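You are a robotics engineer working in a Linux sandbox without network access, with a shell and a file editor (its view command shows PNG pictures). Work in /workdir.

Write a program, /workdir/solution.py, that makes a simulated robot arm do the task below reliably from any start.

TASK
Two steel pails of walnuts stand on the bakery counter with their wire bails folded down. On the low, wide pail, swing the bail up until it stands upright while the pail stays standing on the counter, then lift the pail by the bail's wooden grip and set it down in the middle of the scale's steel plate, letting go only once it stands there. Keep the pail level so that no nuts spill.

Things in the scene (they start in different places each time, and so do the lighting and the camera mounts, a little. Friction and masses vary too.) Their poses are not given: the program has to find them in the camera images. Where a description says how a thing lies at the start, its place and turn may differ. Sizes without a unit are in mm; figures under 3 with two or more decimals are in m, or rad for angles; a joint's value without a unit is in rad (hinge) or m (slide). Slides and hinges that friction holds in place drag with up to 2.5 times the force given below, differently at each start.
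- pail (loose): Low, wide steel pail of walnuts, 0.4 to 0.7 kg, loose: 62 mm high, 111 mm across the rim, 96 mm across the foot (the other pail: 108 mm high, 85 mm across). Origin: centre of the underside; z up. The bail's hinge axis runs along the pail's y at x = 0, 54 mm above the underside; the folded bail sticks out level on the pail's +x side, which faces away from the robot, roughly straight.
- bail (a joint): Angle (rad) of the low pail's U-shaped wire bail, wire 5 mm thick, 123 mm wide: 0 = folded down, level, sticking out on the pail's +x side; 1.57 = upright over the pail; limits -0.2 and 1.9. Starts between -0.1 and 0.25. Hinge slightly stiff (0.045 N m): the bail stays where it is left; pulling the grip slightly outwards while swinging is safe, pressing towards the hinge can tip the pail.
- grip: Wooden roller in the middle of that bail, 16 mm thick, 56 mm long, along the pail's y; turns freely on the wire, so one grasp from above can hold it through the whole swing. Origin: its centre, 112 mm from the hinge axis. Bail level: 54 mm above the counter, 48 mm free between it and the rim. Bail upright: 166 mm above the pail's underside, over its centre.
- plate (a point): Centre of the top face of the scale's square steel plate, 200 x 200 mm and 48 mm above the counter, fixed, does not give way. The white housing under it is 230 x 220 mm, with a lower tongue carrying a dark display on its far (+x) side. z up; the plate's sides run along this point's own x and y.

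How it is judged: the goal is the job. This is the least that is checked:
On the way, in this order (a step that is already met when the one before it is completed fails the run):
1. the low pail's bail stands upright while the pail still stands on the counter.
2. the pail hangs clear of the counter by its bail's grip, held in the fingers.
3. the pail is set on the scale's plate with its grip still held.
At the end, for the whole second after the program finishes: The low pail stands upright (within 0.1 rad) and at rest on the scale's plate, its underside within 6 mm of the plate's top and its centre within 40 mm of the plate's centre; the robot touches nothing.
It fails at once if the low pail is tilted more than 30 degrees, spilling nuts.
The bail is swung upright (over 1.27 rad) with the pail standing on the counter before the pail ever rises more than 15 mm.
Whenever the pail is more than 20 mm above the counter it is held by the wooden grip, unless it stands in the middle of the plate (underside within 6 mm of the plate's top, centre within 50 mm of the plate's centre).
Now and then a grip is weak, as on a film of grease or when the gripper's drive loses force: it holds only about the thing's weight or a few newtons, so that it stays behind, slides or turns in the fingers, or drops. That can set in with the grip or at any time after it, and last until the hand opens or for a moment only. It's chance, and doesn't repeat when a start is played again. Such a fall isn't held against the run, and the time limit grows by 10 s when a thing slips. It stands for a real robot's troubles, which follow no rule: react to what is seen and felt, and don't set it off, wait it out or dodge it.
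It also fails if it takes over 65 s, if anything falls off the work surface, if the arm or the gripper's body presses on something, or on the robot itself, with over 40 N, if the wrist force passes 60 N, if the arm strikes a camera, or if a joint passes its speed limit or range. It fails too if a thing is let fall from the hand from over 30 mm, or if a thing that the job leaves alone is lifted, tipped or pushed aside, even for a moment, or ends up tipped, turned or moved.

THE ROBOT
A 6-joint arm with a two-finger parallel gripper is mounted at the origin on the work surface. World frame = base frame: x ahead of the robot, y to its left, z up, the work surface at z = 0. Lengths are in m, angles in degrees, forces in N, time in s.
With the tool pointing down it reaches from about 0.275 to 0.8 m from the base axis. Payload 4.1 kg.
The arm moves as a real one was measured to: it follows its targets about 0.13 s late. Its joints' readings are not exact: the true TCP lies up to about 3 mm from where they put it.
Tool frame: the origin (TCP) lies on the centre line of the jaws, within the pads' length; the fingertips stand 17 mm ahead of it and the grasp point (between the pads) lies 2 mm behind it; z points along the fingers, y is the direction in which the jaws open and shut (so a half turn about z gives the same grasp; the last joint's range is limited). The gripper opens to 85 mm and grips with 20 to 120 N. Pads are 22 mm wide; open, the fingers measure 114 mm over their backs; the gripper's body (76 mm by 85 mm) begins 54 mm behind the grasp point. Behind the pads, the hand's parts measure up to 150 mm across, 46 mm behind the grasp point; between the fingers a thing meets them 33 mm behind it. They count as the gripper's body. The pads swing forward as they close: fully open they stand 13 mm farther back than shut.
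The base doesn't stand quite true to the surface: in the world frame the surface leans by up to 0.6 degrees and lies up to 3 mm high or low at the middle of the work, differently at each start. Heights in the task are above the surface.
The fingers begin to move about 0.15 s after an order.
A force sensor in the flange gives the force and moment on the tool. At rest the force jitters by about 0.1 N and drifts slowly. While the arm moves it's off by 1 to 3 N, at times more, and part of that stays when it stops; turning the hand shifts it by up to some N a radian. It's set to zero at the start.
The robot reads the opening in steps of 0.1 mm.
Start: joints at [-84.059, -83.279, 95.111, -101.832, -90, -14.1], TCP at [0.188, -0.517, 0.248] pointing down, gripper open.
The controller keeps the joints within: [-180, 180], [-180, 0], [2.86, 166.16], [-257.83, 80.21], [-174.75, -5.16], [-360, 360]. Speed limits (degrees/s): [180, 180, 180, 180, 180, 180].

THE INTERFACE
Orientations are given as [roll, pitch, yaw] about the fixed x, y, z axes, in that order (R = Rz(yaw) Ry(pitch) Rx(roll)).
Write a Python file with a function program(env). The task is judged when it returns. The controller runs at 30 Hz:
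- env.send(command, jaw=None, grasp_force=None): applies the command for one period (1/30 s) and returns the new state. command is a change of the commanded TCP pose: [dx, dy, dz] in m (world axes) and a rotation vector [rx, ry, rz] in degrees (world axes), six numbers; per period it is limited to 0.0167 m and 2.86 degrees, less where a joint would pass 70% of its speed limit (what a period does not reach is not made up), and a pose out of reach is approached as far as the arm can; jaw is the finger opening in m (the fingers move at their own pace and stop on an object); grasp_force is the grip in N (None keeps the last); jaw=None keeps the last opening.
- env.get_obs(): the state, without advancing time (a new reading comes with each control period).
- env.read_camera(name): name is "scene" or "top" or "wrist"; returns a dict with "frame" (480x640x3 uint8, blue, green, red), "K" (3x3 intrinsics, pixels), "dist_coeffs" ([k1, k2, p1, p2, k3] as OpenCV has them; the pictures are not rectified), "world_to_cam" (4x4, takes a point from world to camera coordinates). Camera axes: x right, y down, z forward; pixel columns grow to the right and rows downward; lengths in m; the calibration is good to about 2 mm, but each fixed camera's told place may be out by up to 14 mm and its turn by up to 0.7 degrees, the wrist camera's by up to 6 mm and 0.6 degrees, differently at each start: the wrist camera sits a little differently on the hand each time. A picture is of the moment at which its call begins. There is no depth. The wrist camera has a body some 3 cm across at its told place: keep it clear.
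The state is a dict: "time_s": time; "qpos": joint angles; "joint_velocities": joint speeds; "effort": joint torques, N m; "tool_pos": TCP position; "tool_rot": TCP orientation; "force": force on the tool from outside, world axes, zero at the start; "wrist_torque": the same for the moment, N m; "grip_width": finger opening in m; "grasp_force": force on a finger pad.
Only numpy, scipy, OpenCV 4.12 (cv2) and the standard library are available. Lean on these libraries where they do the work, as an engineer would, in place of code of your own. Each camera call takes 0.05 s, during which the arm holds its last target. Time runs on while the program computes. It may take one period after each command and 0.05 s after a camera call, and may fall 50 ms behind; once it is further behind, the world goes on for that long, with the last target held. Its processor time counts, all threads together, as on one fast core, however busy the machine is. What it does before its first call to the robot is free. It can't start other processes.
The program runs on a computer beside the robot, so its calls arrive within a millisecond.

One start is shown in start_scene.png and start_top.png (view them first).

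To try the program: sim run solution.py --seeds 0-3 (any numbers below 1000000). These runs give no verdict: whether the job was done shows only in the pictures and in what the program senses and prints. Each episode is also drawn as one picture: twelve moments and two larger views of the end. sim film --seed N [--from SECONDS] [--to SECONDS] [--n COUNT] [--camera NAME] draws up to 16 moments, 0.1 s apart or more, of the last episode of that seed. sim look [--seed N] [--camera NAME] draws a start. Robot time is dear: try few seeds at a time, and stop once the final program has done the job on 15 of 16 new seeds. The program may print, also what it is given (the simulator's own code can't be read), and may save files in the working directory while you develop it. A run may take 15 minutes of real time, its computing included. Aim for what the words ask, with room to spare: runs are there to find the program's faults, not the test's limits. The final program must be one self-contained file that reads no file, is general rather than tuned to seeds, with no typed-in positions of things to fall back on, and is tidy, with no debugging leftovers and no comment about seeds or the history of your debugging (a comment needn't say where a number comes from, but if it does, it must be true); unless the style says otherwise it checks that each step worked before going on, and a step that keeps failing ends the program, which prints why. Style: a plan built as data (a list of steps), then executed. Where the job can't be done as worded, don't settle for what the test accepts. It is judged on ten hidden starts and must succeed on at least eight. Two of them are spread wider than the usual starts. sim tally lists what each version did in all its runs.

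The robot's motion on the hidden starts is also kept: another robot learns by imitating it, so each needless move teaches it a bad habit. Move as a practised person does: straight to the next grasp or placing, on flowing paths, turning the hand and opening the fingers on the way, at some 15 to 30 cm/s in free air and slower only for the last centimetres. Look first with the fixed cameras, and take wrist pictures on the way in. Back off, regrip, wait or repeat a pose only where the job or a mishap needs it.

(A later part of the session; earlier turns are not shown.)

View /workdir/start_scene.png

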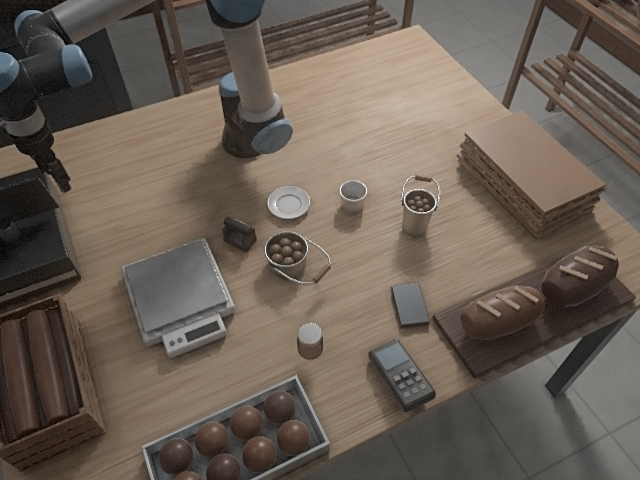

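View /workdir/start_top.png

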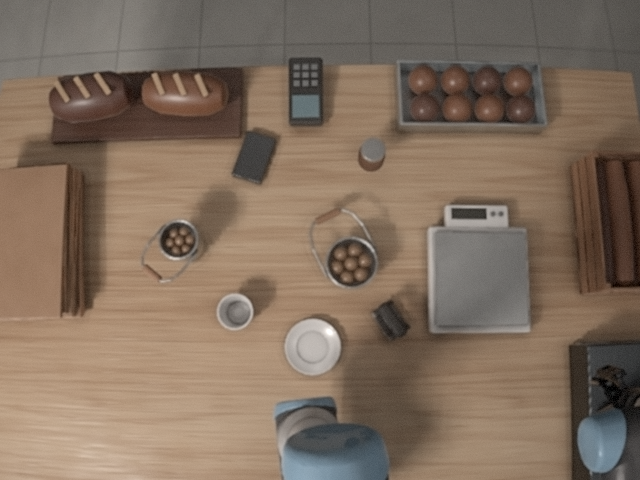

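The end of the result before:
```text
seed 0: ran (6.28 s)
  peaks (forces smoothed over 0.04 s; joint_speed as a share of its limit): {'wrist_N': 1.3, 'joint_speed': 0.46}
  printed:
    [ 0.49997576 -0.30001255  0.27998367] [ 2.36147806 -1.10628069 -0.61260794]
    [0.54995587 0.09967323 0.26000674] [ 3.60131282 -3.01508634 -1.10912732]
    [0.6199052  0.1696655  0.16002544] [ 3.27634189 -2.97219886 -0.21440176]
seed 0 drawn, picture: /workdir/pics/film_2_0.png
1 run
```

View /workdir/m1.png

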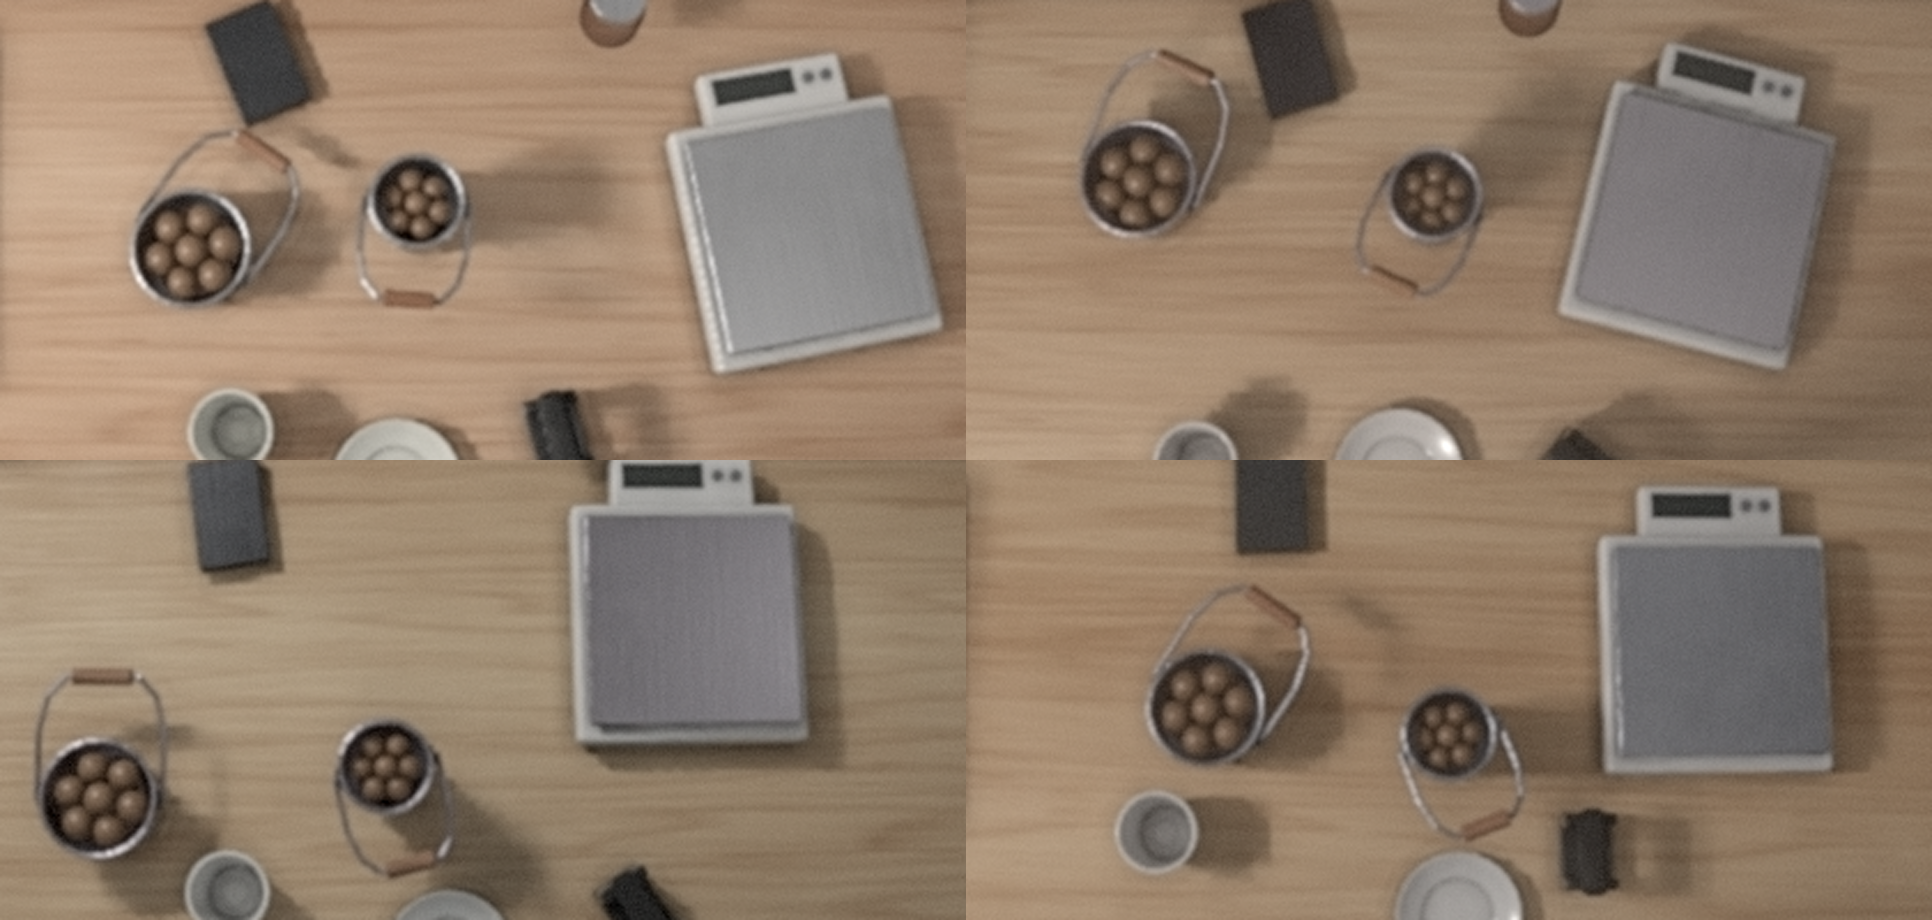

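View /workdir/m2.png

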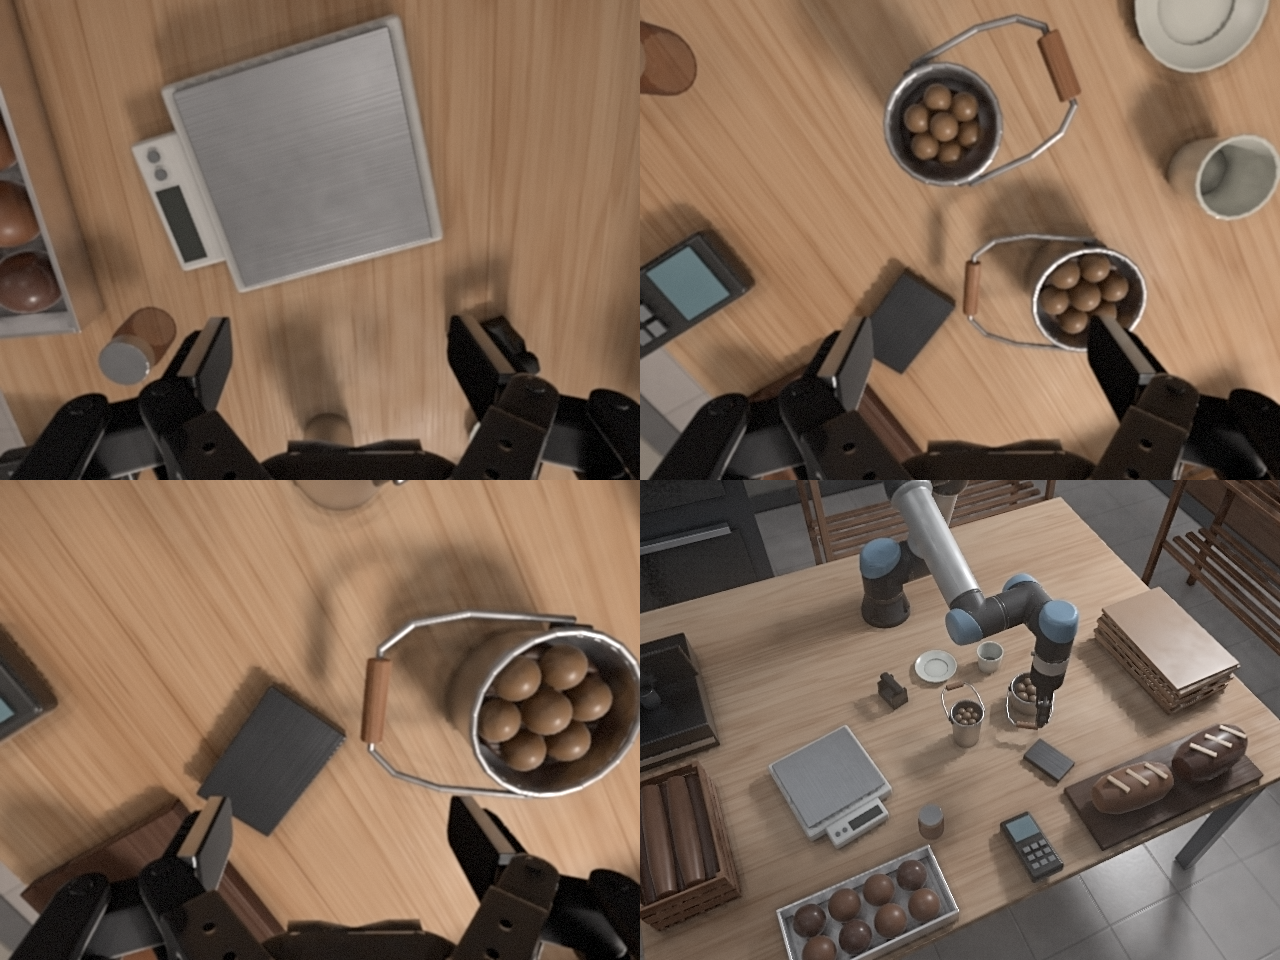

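```bash
cd /workdir; cat > t.py <<'E'
import cv2,numpy as np,pickle
from scipy.spatial.transform import Rotation as R
d=pickle.load(open('d/g0.pkl','rb'))
def proj(c,P):
    T=c['world_to_cam'];q=P@T[:3,:3].T+T[:3,3];u=q[...,:2]/q[...,2:];u=u*(1+c['dist_coeffs'][0]*(u**2).sum(-1,keepdims=True))
    return u*c['K'][0,0]+c['K'][:2,2]
o,c=d['w'][2]
f=c['frame'].astype(np.float32)
N=np.log((f[...,0]+8)/(f[...,2]+8)); G=np.log((f[...,1]+8)/(f[...,2]+8))
g=lambda a,l,h:cv2.cvtColor(np.clip((a-l)/(h-l)*255,0,255).astype(np.uint8),cv2.COLOR_GRAY2BGR)
z=lambda a:cv2.resize(a[110:400,320:640],None,fx=3,fy=3,interpolation=cv2.INTER_CUBIC)
top=np.hstack([z(c['frame']),z(g(N,-1,0))])
o0,c0=d['w'][0]
im=cv2.resize((255*(c0['frame'][290:450,160:540]/255)**.6).astype(np.uint8),None,fx=5,fy=5,interpolation=cv2.INTER_CUBIC)
Rt=R.from_euler('xyz',o0['tool_rot'],degrees=True)
P=np.array([[x,y,zz] for x in(-.011,.011) for y in (-.0427,.0427) for zz in (.004,-.0335)])
for u in proj(c0,Rt.apply(P)+o0['tool_pos']): cv2.circle(im,tuple(np.int32((u-[160,290]+.5)*5)),4,(0,255,0),-1)
cv2.imwrite('m1.png',np.vstack([top,np.pad(im,((0,0),(0,20),(0,0)))]))
for o,c in d['w']:
    Rt=R.from_euler('xyz',o['tool_rot'],degrees=True);C=np.linalg.inv(c['world_to_cam'])
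    print(Rt.inv().apply(C[:3,3]-o['tool_pos']),(Rt.inv()*R.from_matrix(C[:3,:3])).as_euler('xyz',degrees=True))
E
python3 t.py
```

View /workdir/m1.png

```text
[ 0.07914167 -0.00488624 -0.12451568] [-1.77846981e+01 -1.43601809e-02  9.00020555e+01]
[ 0.07914455 -0.00488896 -0.12451614] [-1.77847606e+01 -1.48156397e-02  9.00016424e+01]
[ 0.07913798 -0.00488759 -0.12450178] [-1.77846626e+01 -1.32684606e-02  9.00018384e+01]
```

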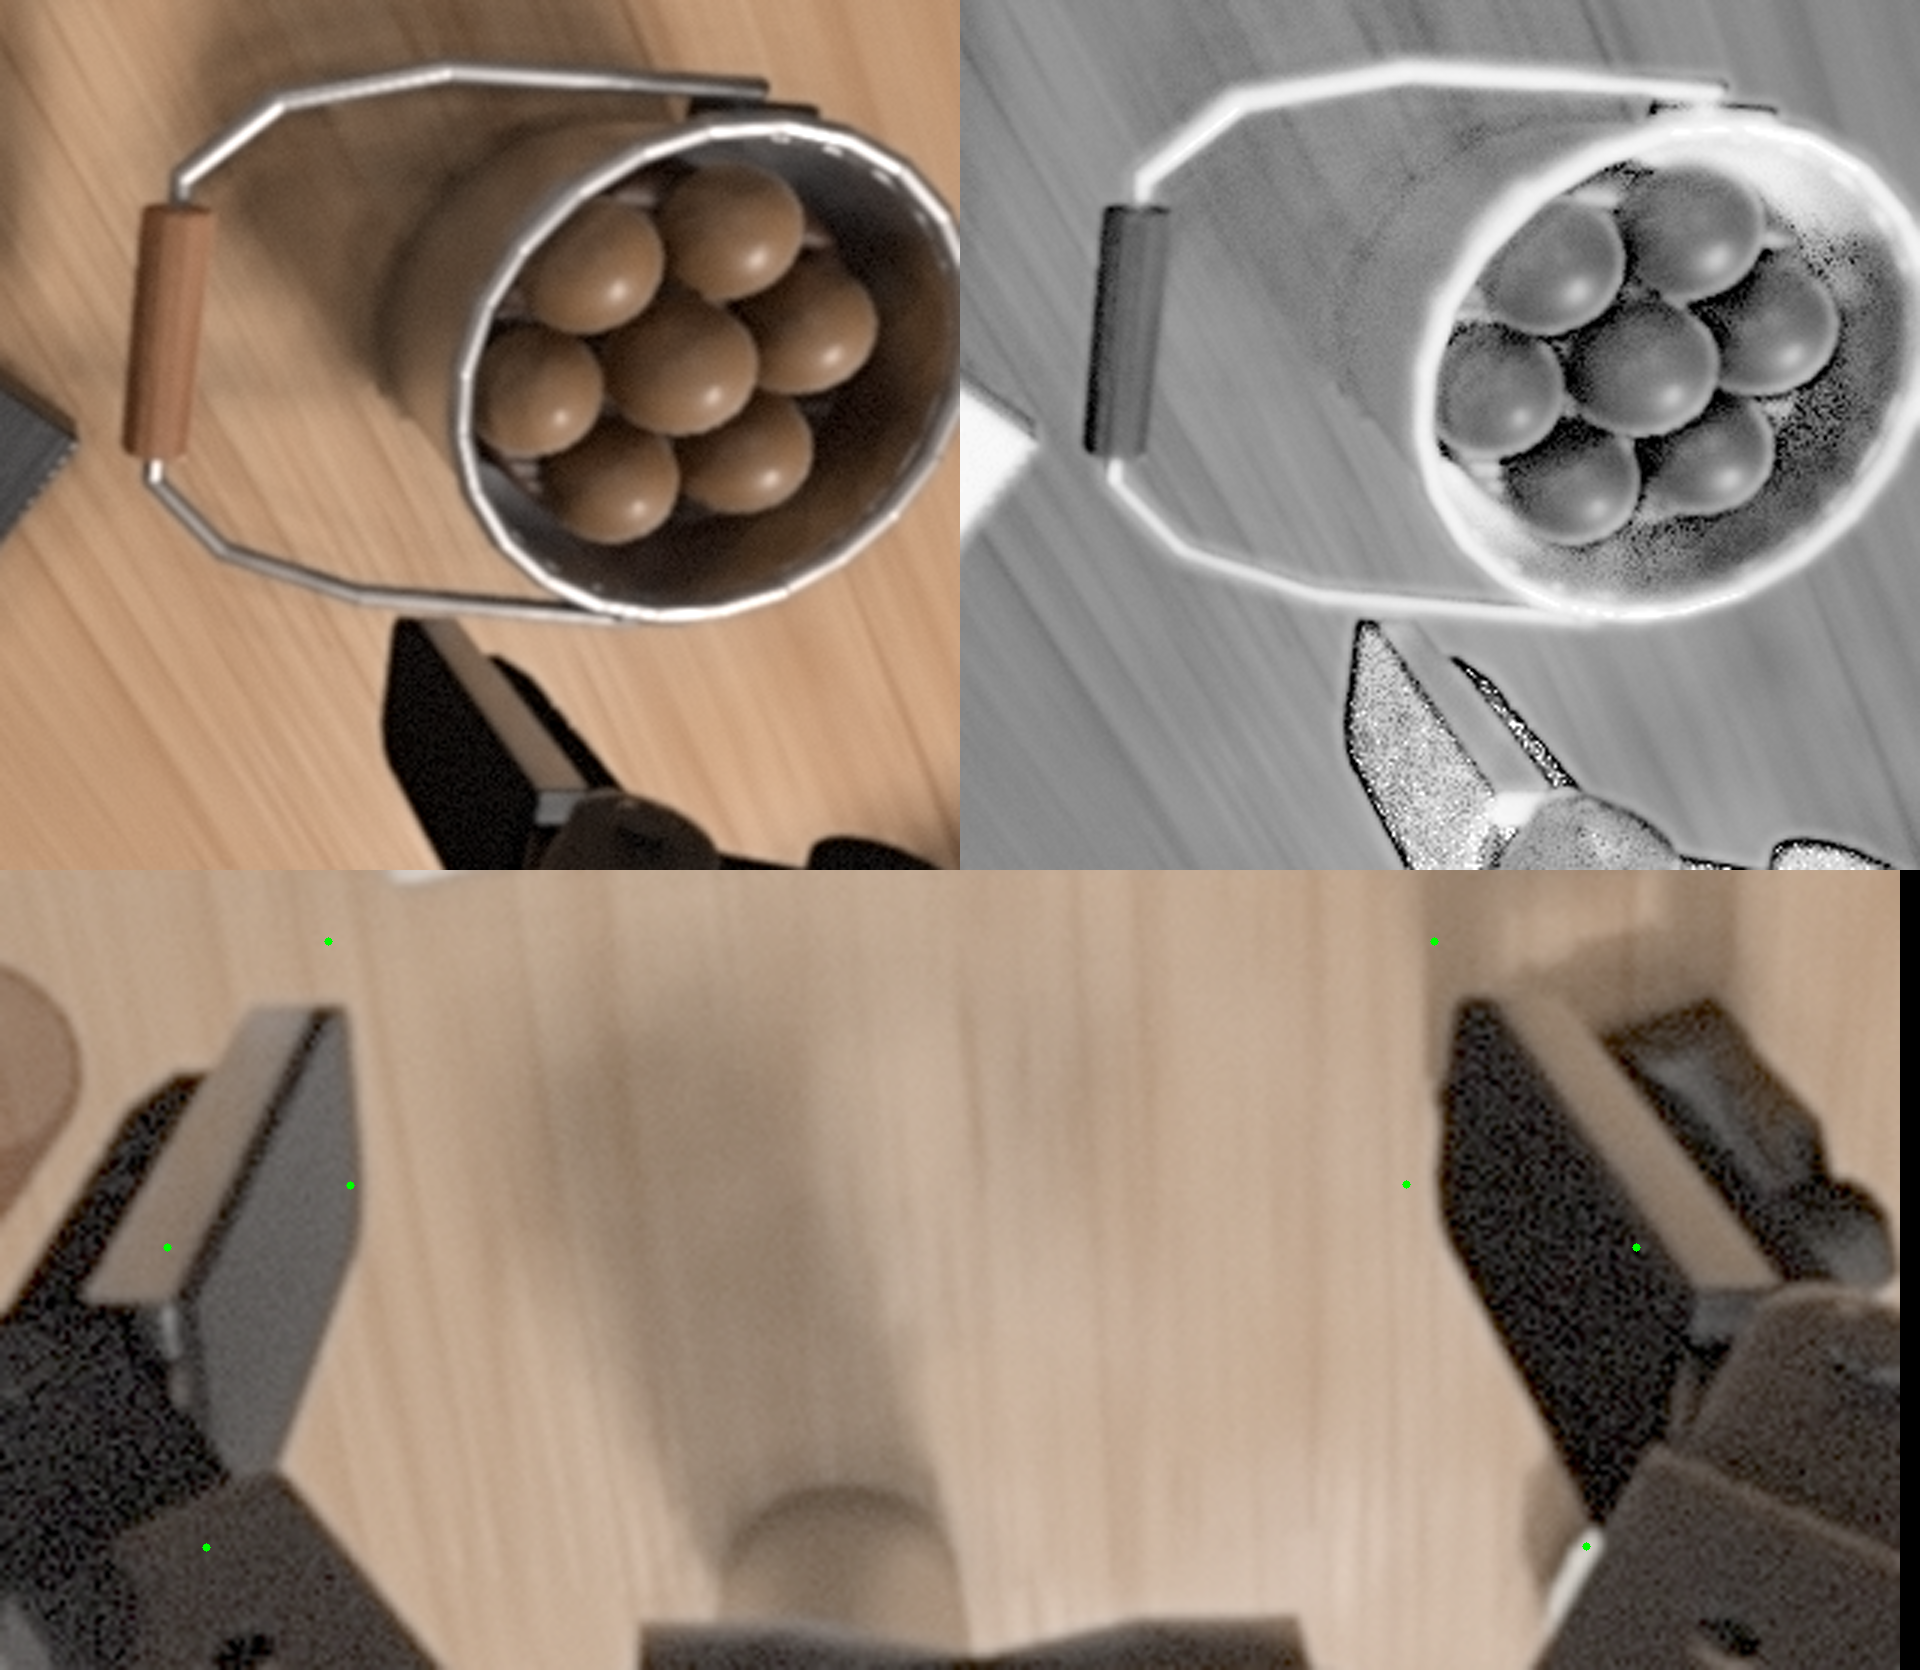

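```bash
cd /workdir; (for s in $(seq 15 47); do sim look --seed $s --camera top >/dev/null; done)
cat > vis.py <<'E'
import cv2
import numpy as np
from scipy.ndimage import gaussian_filter1d
from scipy.optimize import least_squares
from scipy.spatial.transform import Rotation

cv2.setNumThreads(1)

# ---------------------------------------------------------------- geometry (m, rad)

RIM_RADIUS, RIM_HEIGHT = 0.0535, 0.061          # centre line of the low pail's rolled rim
TALL_RIM_RADIUS, TALL_HEIGHT = 0.0405, 0.108
HINGE_HEIGHT, BAIL_RADIUS = 0.054, 0.112
WIRE_RADIUS, GRIP_RADIUS = 0.0025, 0.008
# Corners of one half of the bail: (distance from the hinge axis, distance along it).
WIRE_CORNERS = np.array([[0.010, 0.0615], [0.060, 0.0615], [0.095, 0.053], [0.112, 0.034]])
PLATE_HEIGHT = 0.048
HOUSING_HALF, HOUSING_HEIGHT, TONGUE_HALF = np.array([0.115, 0.110]), 0.038, 0.075
PAD_HALF, OPEN_TIP = 0.011, 0.004               # open fingertips, ahead of the TCP
UP = np.array([0.0, 0.0, 1.0])

# A pail's pose is the vector (x, y, z, yaw, bail angle, roll, pitch); a scale's is (x, y, yaw).
YAW, BAIL = 3, 4


def pail_to_world(pail, points):
    return Rotation.from_euler("xyz", [pail[5], pail[6], pail[YAW]]).apply(points) + pail[:3]


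def on_bail(flat, angle):
    """Pail-frame positions of points given in the bail's plane."""
    out, along = flat[..., 0], flat[..., 1]
    return np.stack(np.broadcast_arrays(out * np.cos(angle), along, HINGE_HEIGHT + out * np.sin(angle)), -1)


def grip_centre(pail):
    return pail_to_world(pail, on_bail(np.array([BAIL_RADIUS, 0.0]), pail[BAIL]))


def strokes(corners, count):
    """Short strokes (n, 2 ends, dimensions) spread along a polyline, away from its corners."""
    corners = np.asarray(corners, float)
    at = np.linspace(0.15, 0.85, count)[:, None] + [0.0, 0.02]
    return np.concatenate([a + at[..., None] * (b - a) for a, b in zip(corners, corners[1:])])


_around = np.linspace(0, 2 * np.pi, 40, endpoint=False)[:, None] + [0.0, 0.02]
RIM = np.stack([RIM_RADIUS * np.cos(_around), RIM_RADIUS * np.sin(_around), RIM_HEIGHT + 0 * _around], -1)
WIRE = np.concatenate([strokes(WIRE_CORNERS * [1, side], 6) for side in (1, -1)])
ROLLER = strokes([[BAIL_RADIUS, -0.028], [BAIL_RADIUS, 0.028]], 12)


# ---------------------------------------------------------------- pictures

class View:
    """One picture with its calibration. `steel` is high on grey things and low on wood and nuts."""

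    def __init__(self, shot):
        frame = cv2.GaussianBlur(shot["frame"].astype(np.float32), (0, 0), 0.7) + 8
        blue, green, red = cv2.split(cv2.log(frame))
        self.steel, self.light = blue - red, green
        self.K, self.dist = np.array(shot["K"], float), np.array(shot["dist_coeffs"], float)
        self.to_cam = np.array(shot["world_to_cam"], float)
        self.eye = np.linalg.inv(self.to_cam)[:3, 3]
        self.shift = np.zeros(3)                # correction of the camera's place, camera axes
        self.last_row = frame.shape[0] - 2      # rows below this one are not used

    def project(self, points):
        local = points @ self.to_cam[:3, :3].T + self.to_cam[:3, 3] + self.shift
        flat = local[..., :2] / np.maximum(local[..., 2:], 0.01)
        r2 = np.minimum((flat ** 2).sum(-1, keepdims=True), 1.5)
        k1, k2, _, _, k3 = self.dist
        return flat * (1 + r2 * (k1 + r2 * (k2 + r2 * k3))) * np.diag(self.K)[:2] + self.K[:2, 2]

    def sees(self, pixels):
        u, v = pixels[..., 0], pixels[..., 1]
        return (u > 1) & (u < self.steel.shape[1] - 2) & (v > 1) & (v < self.last_row)

    def sample(self, channel, pixels):
        return cv2.remap(getattr(self, channel), pixels.astype(np.float32), None, cv2.INTER_LINEAR,
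                         borderMode=cv2.BORDER_REPLICATE)

    def ground_map(self, centre, half_size, height, step):
        """The picture laid out on a level plane: world points, their steel value, and which are seen."""
        x, y = (c + np.arange(-h, h, step) for c, h in zip(centre, half_size))
        points = np.stack(np.broadcast_arrays(x[:, None], y[None, :], height), -1)
        pixels = self.project(points)
        return points, self.sample("steel", pixels), self.sees(pixels)


# ---------------------------------------------------------------- searching

def find_rim(view, centre, half_size, height, radius):
    """The best grey ring with brown inside and outside it: (centre, contrast)."""
    step = 0.002
    points, steel, seen = view.ground_map(centre, half_size, height, step)
    steel[~seen] = np.median(steel[seen]) if seen.any() else 0.0
    ticks = np.arange(-34, 35) * step
    r = np.hypot(*np.meshgrid(ticks, ticks))

    def mean_over(inner, outer):
        kernel = ((r >= inner) & (r < outer)).astype(np.float32)
        return cv2.filter2D(steel, -1, kernel / kernel.sum())

    ring = mean_over(radius - 0.002, radius + 0.002)
    score = ring - np.maximum(mean_over(0, radius - 0.012), mean_over(radius + 0.007, radius + 0.013))
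    best = np.unravel_index(score.argmax(), score.shape)
    return points[best], score[best]


def find_bail(view, base, yaws, angles):
    """The yaw and bail angle at which grey wire and a brown roller are best seen: (pose, contrast)."""
    yaw, angle = (grid.reshape(-1, 1) for grid in np.meshgrid(yaws, angles))

    def ridge(marks, width):
        p = on_bail(marks[None], angle[..., None])
        c, s = np.cos(yaw)[..., None], np.sin(yaw)[..., None]
        ends = view.project(np.stack([c * p[..., 0] - s * p[..., 1], s * p[..., 0] + c * p[..., 1], p[..., 2]], -1) + base)
        at, side = ends[:, :, 0], normals(ends) * width * view.K[0, 0] / np.linalg.norm(view.eye - base - 0.08 * UP)
        flanks = (view.sample("steel", at + side) + view.sample("steel", at - side)) / 2
        return ((view.sample("steel", at) - flanks) * view.sees(at)).mean(1)

    score = ridge(WIRE[::2], 0.008) - 0.5 * ridge(ROLLER[::3], 0.014)
    best = score.argmax()
    return np.array([*base, yaw[best, 0], angle[best, 0], 0.0, 0.0]), score[best]


def find_scale(view, centre, half_size):
    """The grey patch that has the housing's size, as (x, y, yaw), or None."""
    step = 0.003
    points, steel, seen = view.ground_map(centre, half_size, HOUSING_HEIGHT / 2, step)
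    wood = np.median(steel[seen])
    grey = (steel > (wood + np.percentile(steel[seen], 97)) / 2) & seen
    grey = cv2.morphologyEx(grey.astype(np.uint8), cv2.MORPH_CLOSE, np.ones((3, 3), np.uint8))
    depth = cv2.distanceTransform(np.pad(grey, 1), cv2.DIST_L2, 5)[1:-1, 1:-1] * step
    depth[depth.max() < 0.09] = 0
    if not depth.any():
        return None
    middle = points[depth > depth.max() - 0.004].mean(0)

    def outline_contrast(yaw):
        corners = np.array([[1, 1], [1, -1], [-1, -1], [-1, 1]]) * (HOUSING_HALF - 0.012)
        flat = Rotation.from_euler("z", yaw).apply(np.pad(corners, ((0, 0), (0, 1)))) + middle
        return view.sample("steel", view.project(flat)[None]).sum()

    yaws = np.radians(np.arange(-45, 45, 1.5))
    contrast = gaussian_filter1d([outline_contrast(yaw) for yaw in yaws], 3, mode="wrap")
    return np.array([*middle[:2], yaws[contrast.argmax()]])


# ---------------------------------------------------------------- fitting

def normals(ends):
    along = ends[..., 1, :] - ends[..., 0, :]
    return along[..., ::-1] * [1, -1] / (np.linalg.norm(along, axis=-1, keepdims=True) + 1e-9)


def match(view, marks, radii, channel, reach):
    """Look across each stroke, `reach` to either side, for the feature it stands for.

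    A positive radius asks for a bright band of that half width, a negative one for a dark band,
    and zero for a step up. Returns which were found, the pixels found and the normals."""
    ends = view.project(marks)
    at, normal = ends[:, 0], normals(ends)
    scale = view.K[0, 0] / ((marks[:, 0] - view.eye) @ view.to_cam[2, :3])
    offsets = scale[:, None] * np.linspace(-reach, reach, 41)
    half = (np.abs(radii) * scale)[:, None]

    def slope(where):
        pixels = at[:, None] + where[..., None] * normal[:, None]
        rise = view.sample(channel, pixels + normal[:, None]) - view.sample(channel, pixels - normal[:, None])
        return rise * view.sees(pixels)

    sign = np.where(radii < 0, -1, 1)[:, None]
    first = sign * slope(offsets - half)
    second = np.where(radii[:, None] == 0, first, -sign * slope(offsets + half))
    response = np.sqrt(np.maximum(first, 0) * np.maximum(second, 0))
    rows, best = np.arange(len(at)), response.argmax(1)
    found = (response[rows, best] > 0.04) & (best > 0) & (best < 40)
    return found, at + offsets[rows, best][:, None] * normal, normal


def fit(views, model, start, spread, reaches, channel="steel"):
    """Fit model(pose, view) -> (strokes, radii) to the views; `spread` says how well `start` is known.

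    Yields between rounds, so that the arm can be kept moving, and returns the pose and,
    for each stroke, whether it lies on its feature in the last view."""
    pose = np.array(start, float)
    for reach in reaches:
        matches = [match(view, *model(pose, view), channel, reach) for view in views]

        def misses(trial):
            return [((view.project(model(trial, view)[0][:, 0]) - pixels) * normal).sum(1) * found
                    for view, (found, pixels, normal) in zip(views, matches)]

        def residuals(scaled):
            return np.concatenate([*misses(start + scaled * spread), scaled])

        pose = start + spread * least_squares(residuals, (pose - start) / spread, loss="soft_l1", f_scale=0.7,
                                              max_nfev=5).x
        yield
    return pose, matches[-1][0] & (np.abs(misses(pose)[-1]) < 2.0)


PAIL_RADII = np.repeat([WIRE_RADIUS, WIRE_RADIUS, -GRIP_RADIUS], [len(RIM), len(WIRE), len(ROLLER)])
BAIL_MARKS = np.concatenate([WIRE, ROLLER])


def pail_model(pail, view):
    local = np.concatenate([RIM, on_bail(BAIL_MARKS, pail[BAIL])])
    return pail_to_world(pail, local.reshape(-1, 3)).reshape(-1, 2, 3), PAIL_RADII
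E
cat > t.py <<'E'
from vis import *
import pickle,glob,time
d=pickle.load(open('d/g0.pkl','rb'))
def run(g):
    try:
        while True: next(g)
    except StopIteration as e: return e.value
out=[]
for i in [1,2,3]+list(range(6,51)):
    c=dict(d['top']);c['frame']=im=cv2.imread('pics/look_%d.png'%i)
    t=time.time()
    v=View(c)
    p,s=find_rim(v,(0.52,0),(0.3,0.55),RIM_HEIGHT,RIM_RADIUS)
    p2,s2=find_rim(v,(0.52,0),(0.3,0.55),TALL_HEIGHT,TALL_RIM_RADIUS)
    pl,s3=find_bail(v,p*[1,1,0],np.radians(np.arange(-90,90,2)),[0.07])
    sc=find_scale(v,(0.52,0),(0.3,0.62))
    print(i,np.round(pl[:4],3),np.round([s,s2,s3],2),np.round(p2,3),np.round(sc,3),round(time.time()-t,3))
    im=cv2.resize(im,None,fx=1,fy=1)
    for u in v.project(pail_model(pl,v)[0][::2,0]): cv2.circle(im,tuple(np.int32(u+.5)),1,(0,255,0),-1)
    cv2.circle(im,tuple(np.int32(v.project(p2))),4,(0,0,255),-1)
    cs=Rotation.from_euler('z',sc[2]).apply(np.array([[1,1,0],[1,-1,0],[-1,-1,0],[-1,1,0]])*.1)+[sc[0],sc[1],.048]
    cv2.polylines(im,[np.int32(v.project(cs)+.5)],True,(255,0,0))
    out.append(cv2.resize(im[120:360,100:600],None,fx=.78,fy=.78,interpolation=cv2.INTER_AREA))
out+=[0*out[0]]*2
cv2.imwrite('m1.png',np.vstack([np.hstack(out[i*5:i*5+5]) for i in range(10)]))
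E
python3 t.py
```

View /workdir/m1.png

```text
1 [ 0.506  0.232  0.    -0.593] [0.18 0.17 0.12] [0.538 0.024 0.108] [ 0.535 -0.337  0.157] 0.163
2 [ 0.444 -0.114  0.     0.419] [0.2  0.18 0.05] [0.484 0.332 0.108] [ 0.527 -0.403 -0.079] 0.101
3 [ 0.486  0.358  0.    -0.419] [0.21 0.17 0.19] [ 0.48  -0.008  0.108] [ 0.536 -0.28  -0.079] 0.084
6 [ 0.506 -0.106  0.     0.175] [0.14 0.14 0.1 ] [0.484 0.248 0.108] [ 0.526 -0.328 -0.105] 0.09
7 [ 0.506  0.198  0.    -0.419] [0.14 0.16 0.13] [ 0.496 -0.062  0.108] [ 0.574 -0.398 -0.079] 0.087
8 [0.426 0.316 0.    0.035] [0.18 0.15 0.08] [0.448 0.052 0.108] [ 0.604 -0.231  0.   ] 0.08
9 [ 0.572  0.252  0.    -0.384] [0.15 0.16 0.12] [ 0.544 -0.022  0.108] [ 0.545 -0.277 -0.262] 0.083
10 [ 0.46   0.088  0.    -0.07 ] [0.16 0.15 0.12] [0.528 0.3   0.108] [ 0.51  -0.289 -0.157] 0.084
11 [0.38  0.306 0.    0.384] [0.19 0.21 0.19] [ 0.516 -0.042  0.108] [ 0.563 -0.393 -0.209] 0.098
12 [ 0.538 -0.014  0.     0.803] [0.21 0.18 0.09] [0.434 0.256 0.108] [ 0.581 -0.344  0.131] 0.087
13 [ 0.506  0.186  0.    -0.524] [0.17 0.16 0.16] [ 0.474 -0.034  0.108] [ 0.575 -0.289 -0.026] 0.085
14 [ 0.37   0.356  0.    -0.559] [0.2  0.15 0.11] [0.444 0.002 0.108] [ 0.526 -0.265  0.079] 0.085
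15 [ 0.448  0.212  0.    -0.628] [0.2  0.19 0.15] [0.498 0.038 0.108] [ 0.593 -0.3   -0.183] 0.082
16 [ 0.526  0.226  0.    -0.279] [0.18 0.17 0.12] [0.466 0.056 0.108] [ 0.512 -0.453  0.026] 0.083
17 [0.582 0.064 0.    0.209] [0.21 0.18 0.14] [0.494 0.254 0.108] [ 0.461 -0.391  0.026] 0.079
18 [ 0.474  0.282  0.    -0.559] [0.18 0.16 0.09] [ 0.456 -0.048  0.108] [ 0.543 -0.447  0.   ] 0.09
19 [0.566 0.03  0.    0.105] [0.19 0.16 0.12] [0.438 0.228 0.108] [ 0.581 -0.345 -0.183] 0.086
20 [ 0.548  0.23   0.    -0.035] [0.15 0.17 0.14] [ 0.412 -0.064  0.108] [ 0.345 -0.42  -0.262] 0.09
21 [ 0.462  0.046  0.    -0.663] [0.17 0.16 0.15] [0.516 0.302 0.108] [ 0.537 -0.317  0.157] 0.086
22 [ 0.538  0.016  0.    -0.838] [0.14 0.15 0.1 ] [0.462 0.32  0.108] [ 0.563 -0.408 -0.079] 0.081
23 [ 0.534 -0.096  0.     0.035] [0.18 0.21 0.1 ] [0.47  0.276 0.108] [ 0.509 -0.284 -0.131] 0.089
24 [ 0.532  0.268  0.    -1.012] [0.17 0.17 0.08] [0.482 0.052 0.108] [ 0.461 -0.24   0.236] 0.085
25 [ 0.51  -0.092  0.     0.349] [0.2  0.17 0.15] [0.468 0.264 0.108] [ 0.583 -0.301  0.   ] 0.087
26 [ 0.574  0.27   0.    -0.349] [0.2  0.19 0.11] [0.512 0.052 0.108] [ 0.44  -0.234 -0.262] 0.082
27 [ 0.474 -0.094  0.     0.209] [0.17 0.19 0.1 ] [0.474 0.288 0.108] [ 0.447 -0.435  0.183] 0.08
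28 [ 0.438  0.192  0.    -0.209] [0.14 0.15 0.08] [ 0.48  -0.03   0.108] [ 0.623 -0.431 -0.079] 0.084
29 [0.516 0.248 0.    0.07 ] [0.19 0.16 0.13] [0.472 0.01  0.108] [ 0.432 -0.389  0.157] 0.083
30 [ 0.49   0.032  0.    -0.559] [0.18 0.17 0.16] [0.486 0.264 0.108] [ 0.542 -0.288  0.131] 0.085
31 [ 0.422  0.368  0.    -0.209] [0.2  0.17 0.13] [ 0.42  -0.04   0.108] [ 0.464 -0.356  0.105] 0.081
32 [ 0.444 -0.004  0.     0.035] [0.19 0.18 0.22] [0.492 0.282 0.108] [ 0.604 -0.308  0.026] 0.082
33 [0.348 0.392 0.    0.105] [0.18 0.18 0.13] [0.478 0.022 0.108] [ 0.572 -0.404  0.209] 0.083
34 [ 0.464 -0.028  0.    -0.175] [0.16 0.18 0.15] [0.454 0.312 0.108] [ 0.544 -0.316 -0.236] 0.082
35 [ 0.384  0.364  0.    -0.175] [0.14 0.17 0.14] [0.468 0.012 0.108] [ 0.476 -0.276 -0.131] 0.082
36 [ 0.584  0.024  0.    -0.209] [0.16 0.16 0.13] [0.468 0.268 0.108] [ 0.583 -0.32  -0.236] 0.084
37 [ 0.44   0.422  0.    -0.175] [0.21 0.14 0.09] [0.486 0.004 0.108] [ 0.527 -0.294  0.079] 0.087
38 [ 0.514 -0.136  0.     0.524] [0.15 0.16 0.14] [0.436 0.314 0.108] [ 0.585 -0.419  0.236] 0.094
39 [ 0.42   0.28   0.    -0.314] [0.2  0.16 0.19] [0.51  0.048 0.108] [ 0.395 -0.389  0.052] 0.09
40 [0.362 0.192 0.    0.105] [0.16 0.15 0.18] [ 0.47  -0.048  0.108] [ 0.487 -0.397 -0.079] 0.089
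41 [0.506 0.34  0.    0.035] [0.2  0.16 0.1 ] [ 0.536 -0.084  0.108] [ 0.5   -0.45   0.052] 0.09
42 [ 0.544 -0.04   0.     0.035] [0.19 0.19 0.09] [0.472 0.266 0.108] [ 0.582 -0.299 -0.157] 0.088
43 [ 0.434  0.07   0.    -0.663] [0.17 0.15 0.08] [0.454 0.286 0.108] [ 0.57  -0.384  0.052] 0.089
44 [0.488 0.274 0.    0.175] [0.2  0.15 0.19] [ 0.55  -0.034  0.108] [ 0.566 -0.235 -0.079] 0.09
45 [0.462 0.336 0.    0.349] [0.16 0.15 0.09] [0.438 0.064 0.108] [ 0.602 -0.289  0.026] 0.089
46 [0.498 0.206 0.    0.244] [0.18 0.18 0.16] [ 0.45  -0.05   0.108] [ 0.494 -0.415 -0.131] 0.089
47 [0.44  0.162 0.    0.768] [0.18 0.18 0.12] [0.428 0.028 0.108] [ 0.495 -0.238  0.236] 0.115
48 [ 0.484  0.214  0.    -0.035] [0.19 0.18 0.14] [ 0.51  -0.012  0.108] [ 0.474 -0.466  0.079] 0.131
49 [0.474 0.168 0.    0.105] [0.16 0.17 0.14] [ 0.502 -0.048  0.108] [ 0.565 -0.387  0.105] 0.129
50 [ 0.528  0.332  0.    -0.209] [0.21 0.2  0.13] [0.508 0.046 0.108] [ 0.555 -0.326 -0.236] 0.125
```

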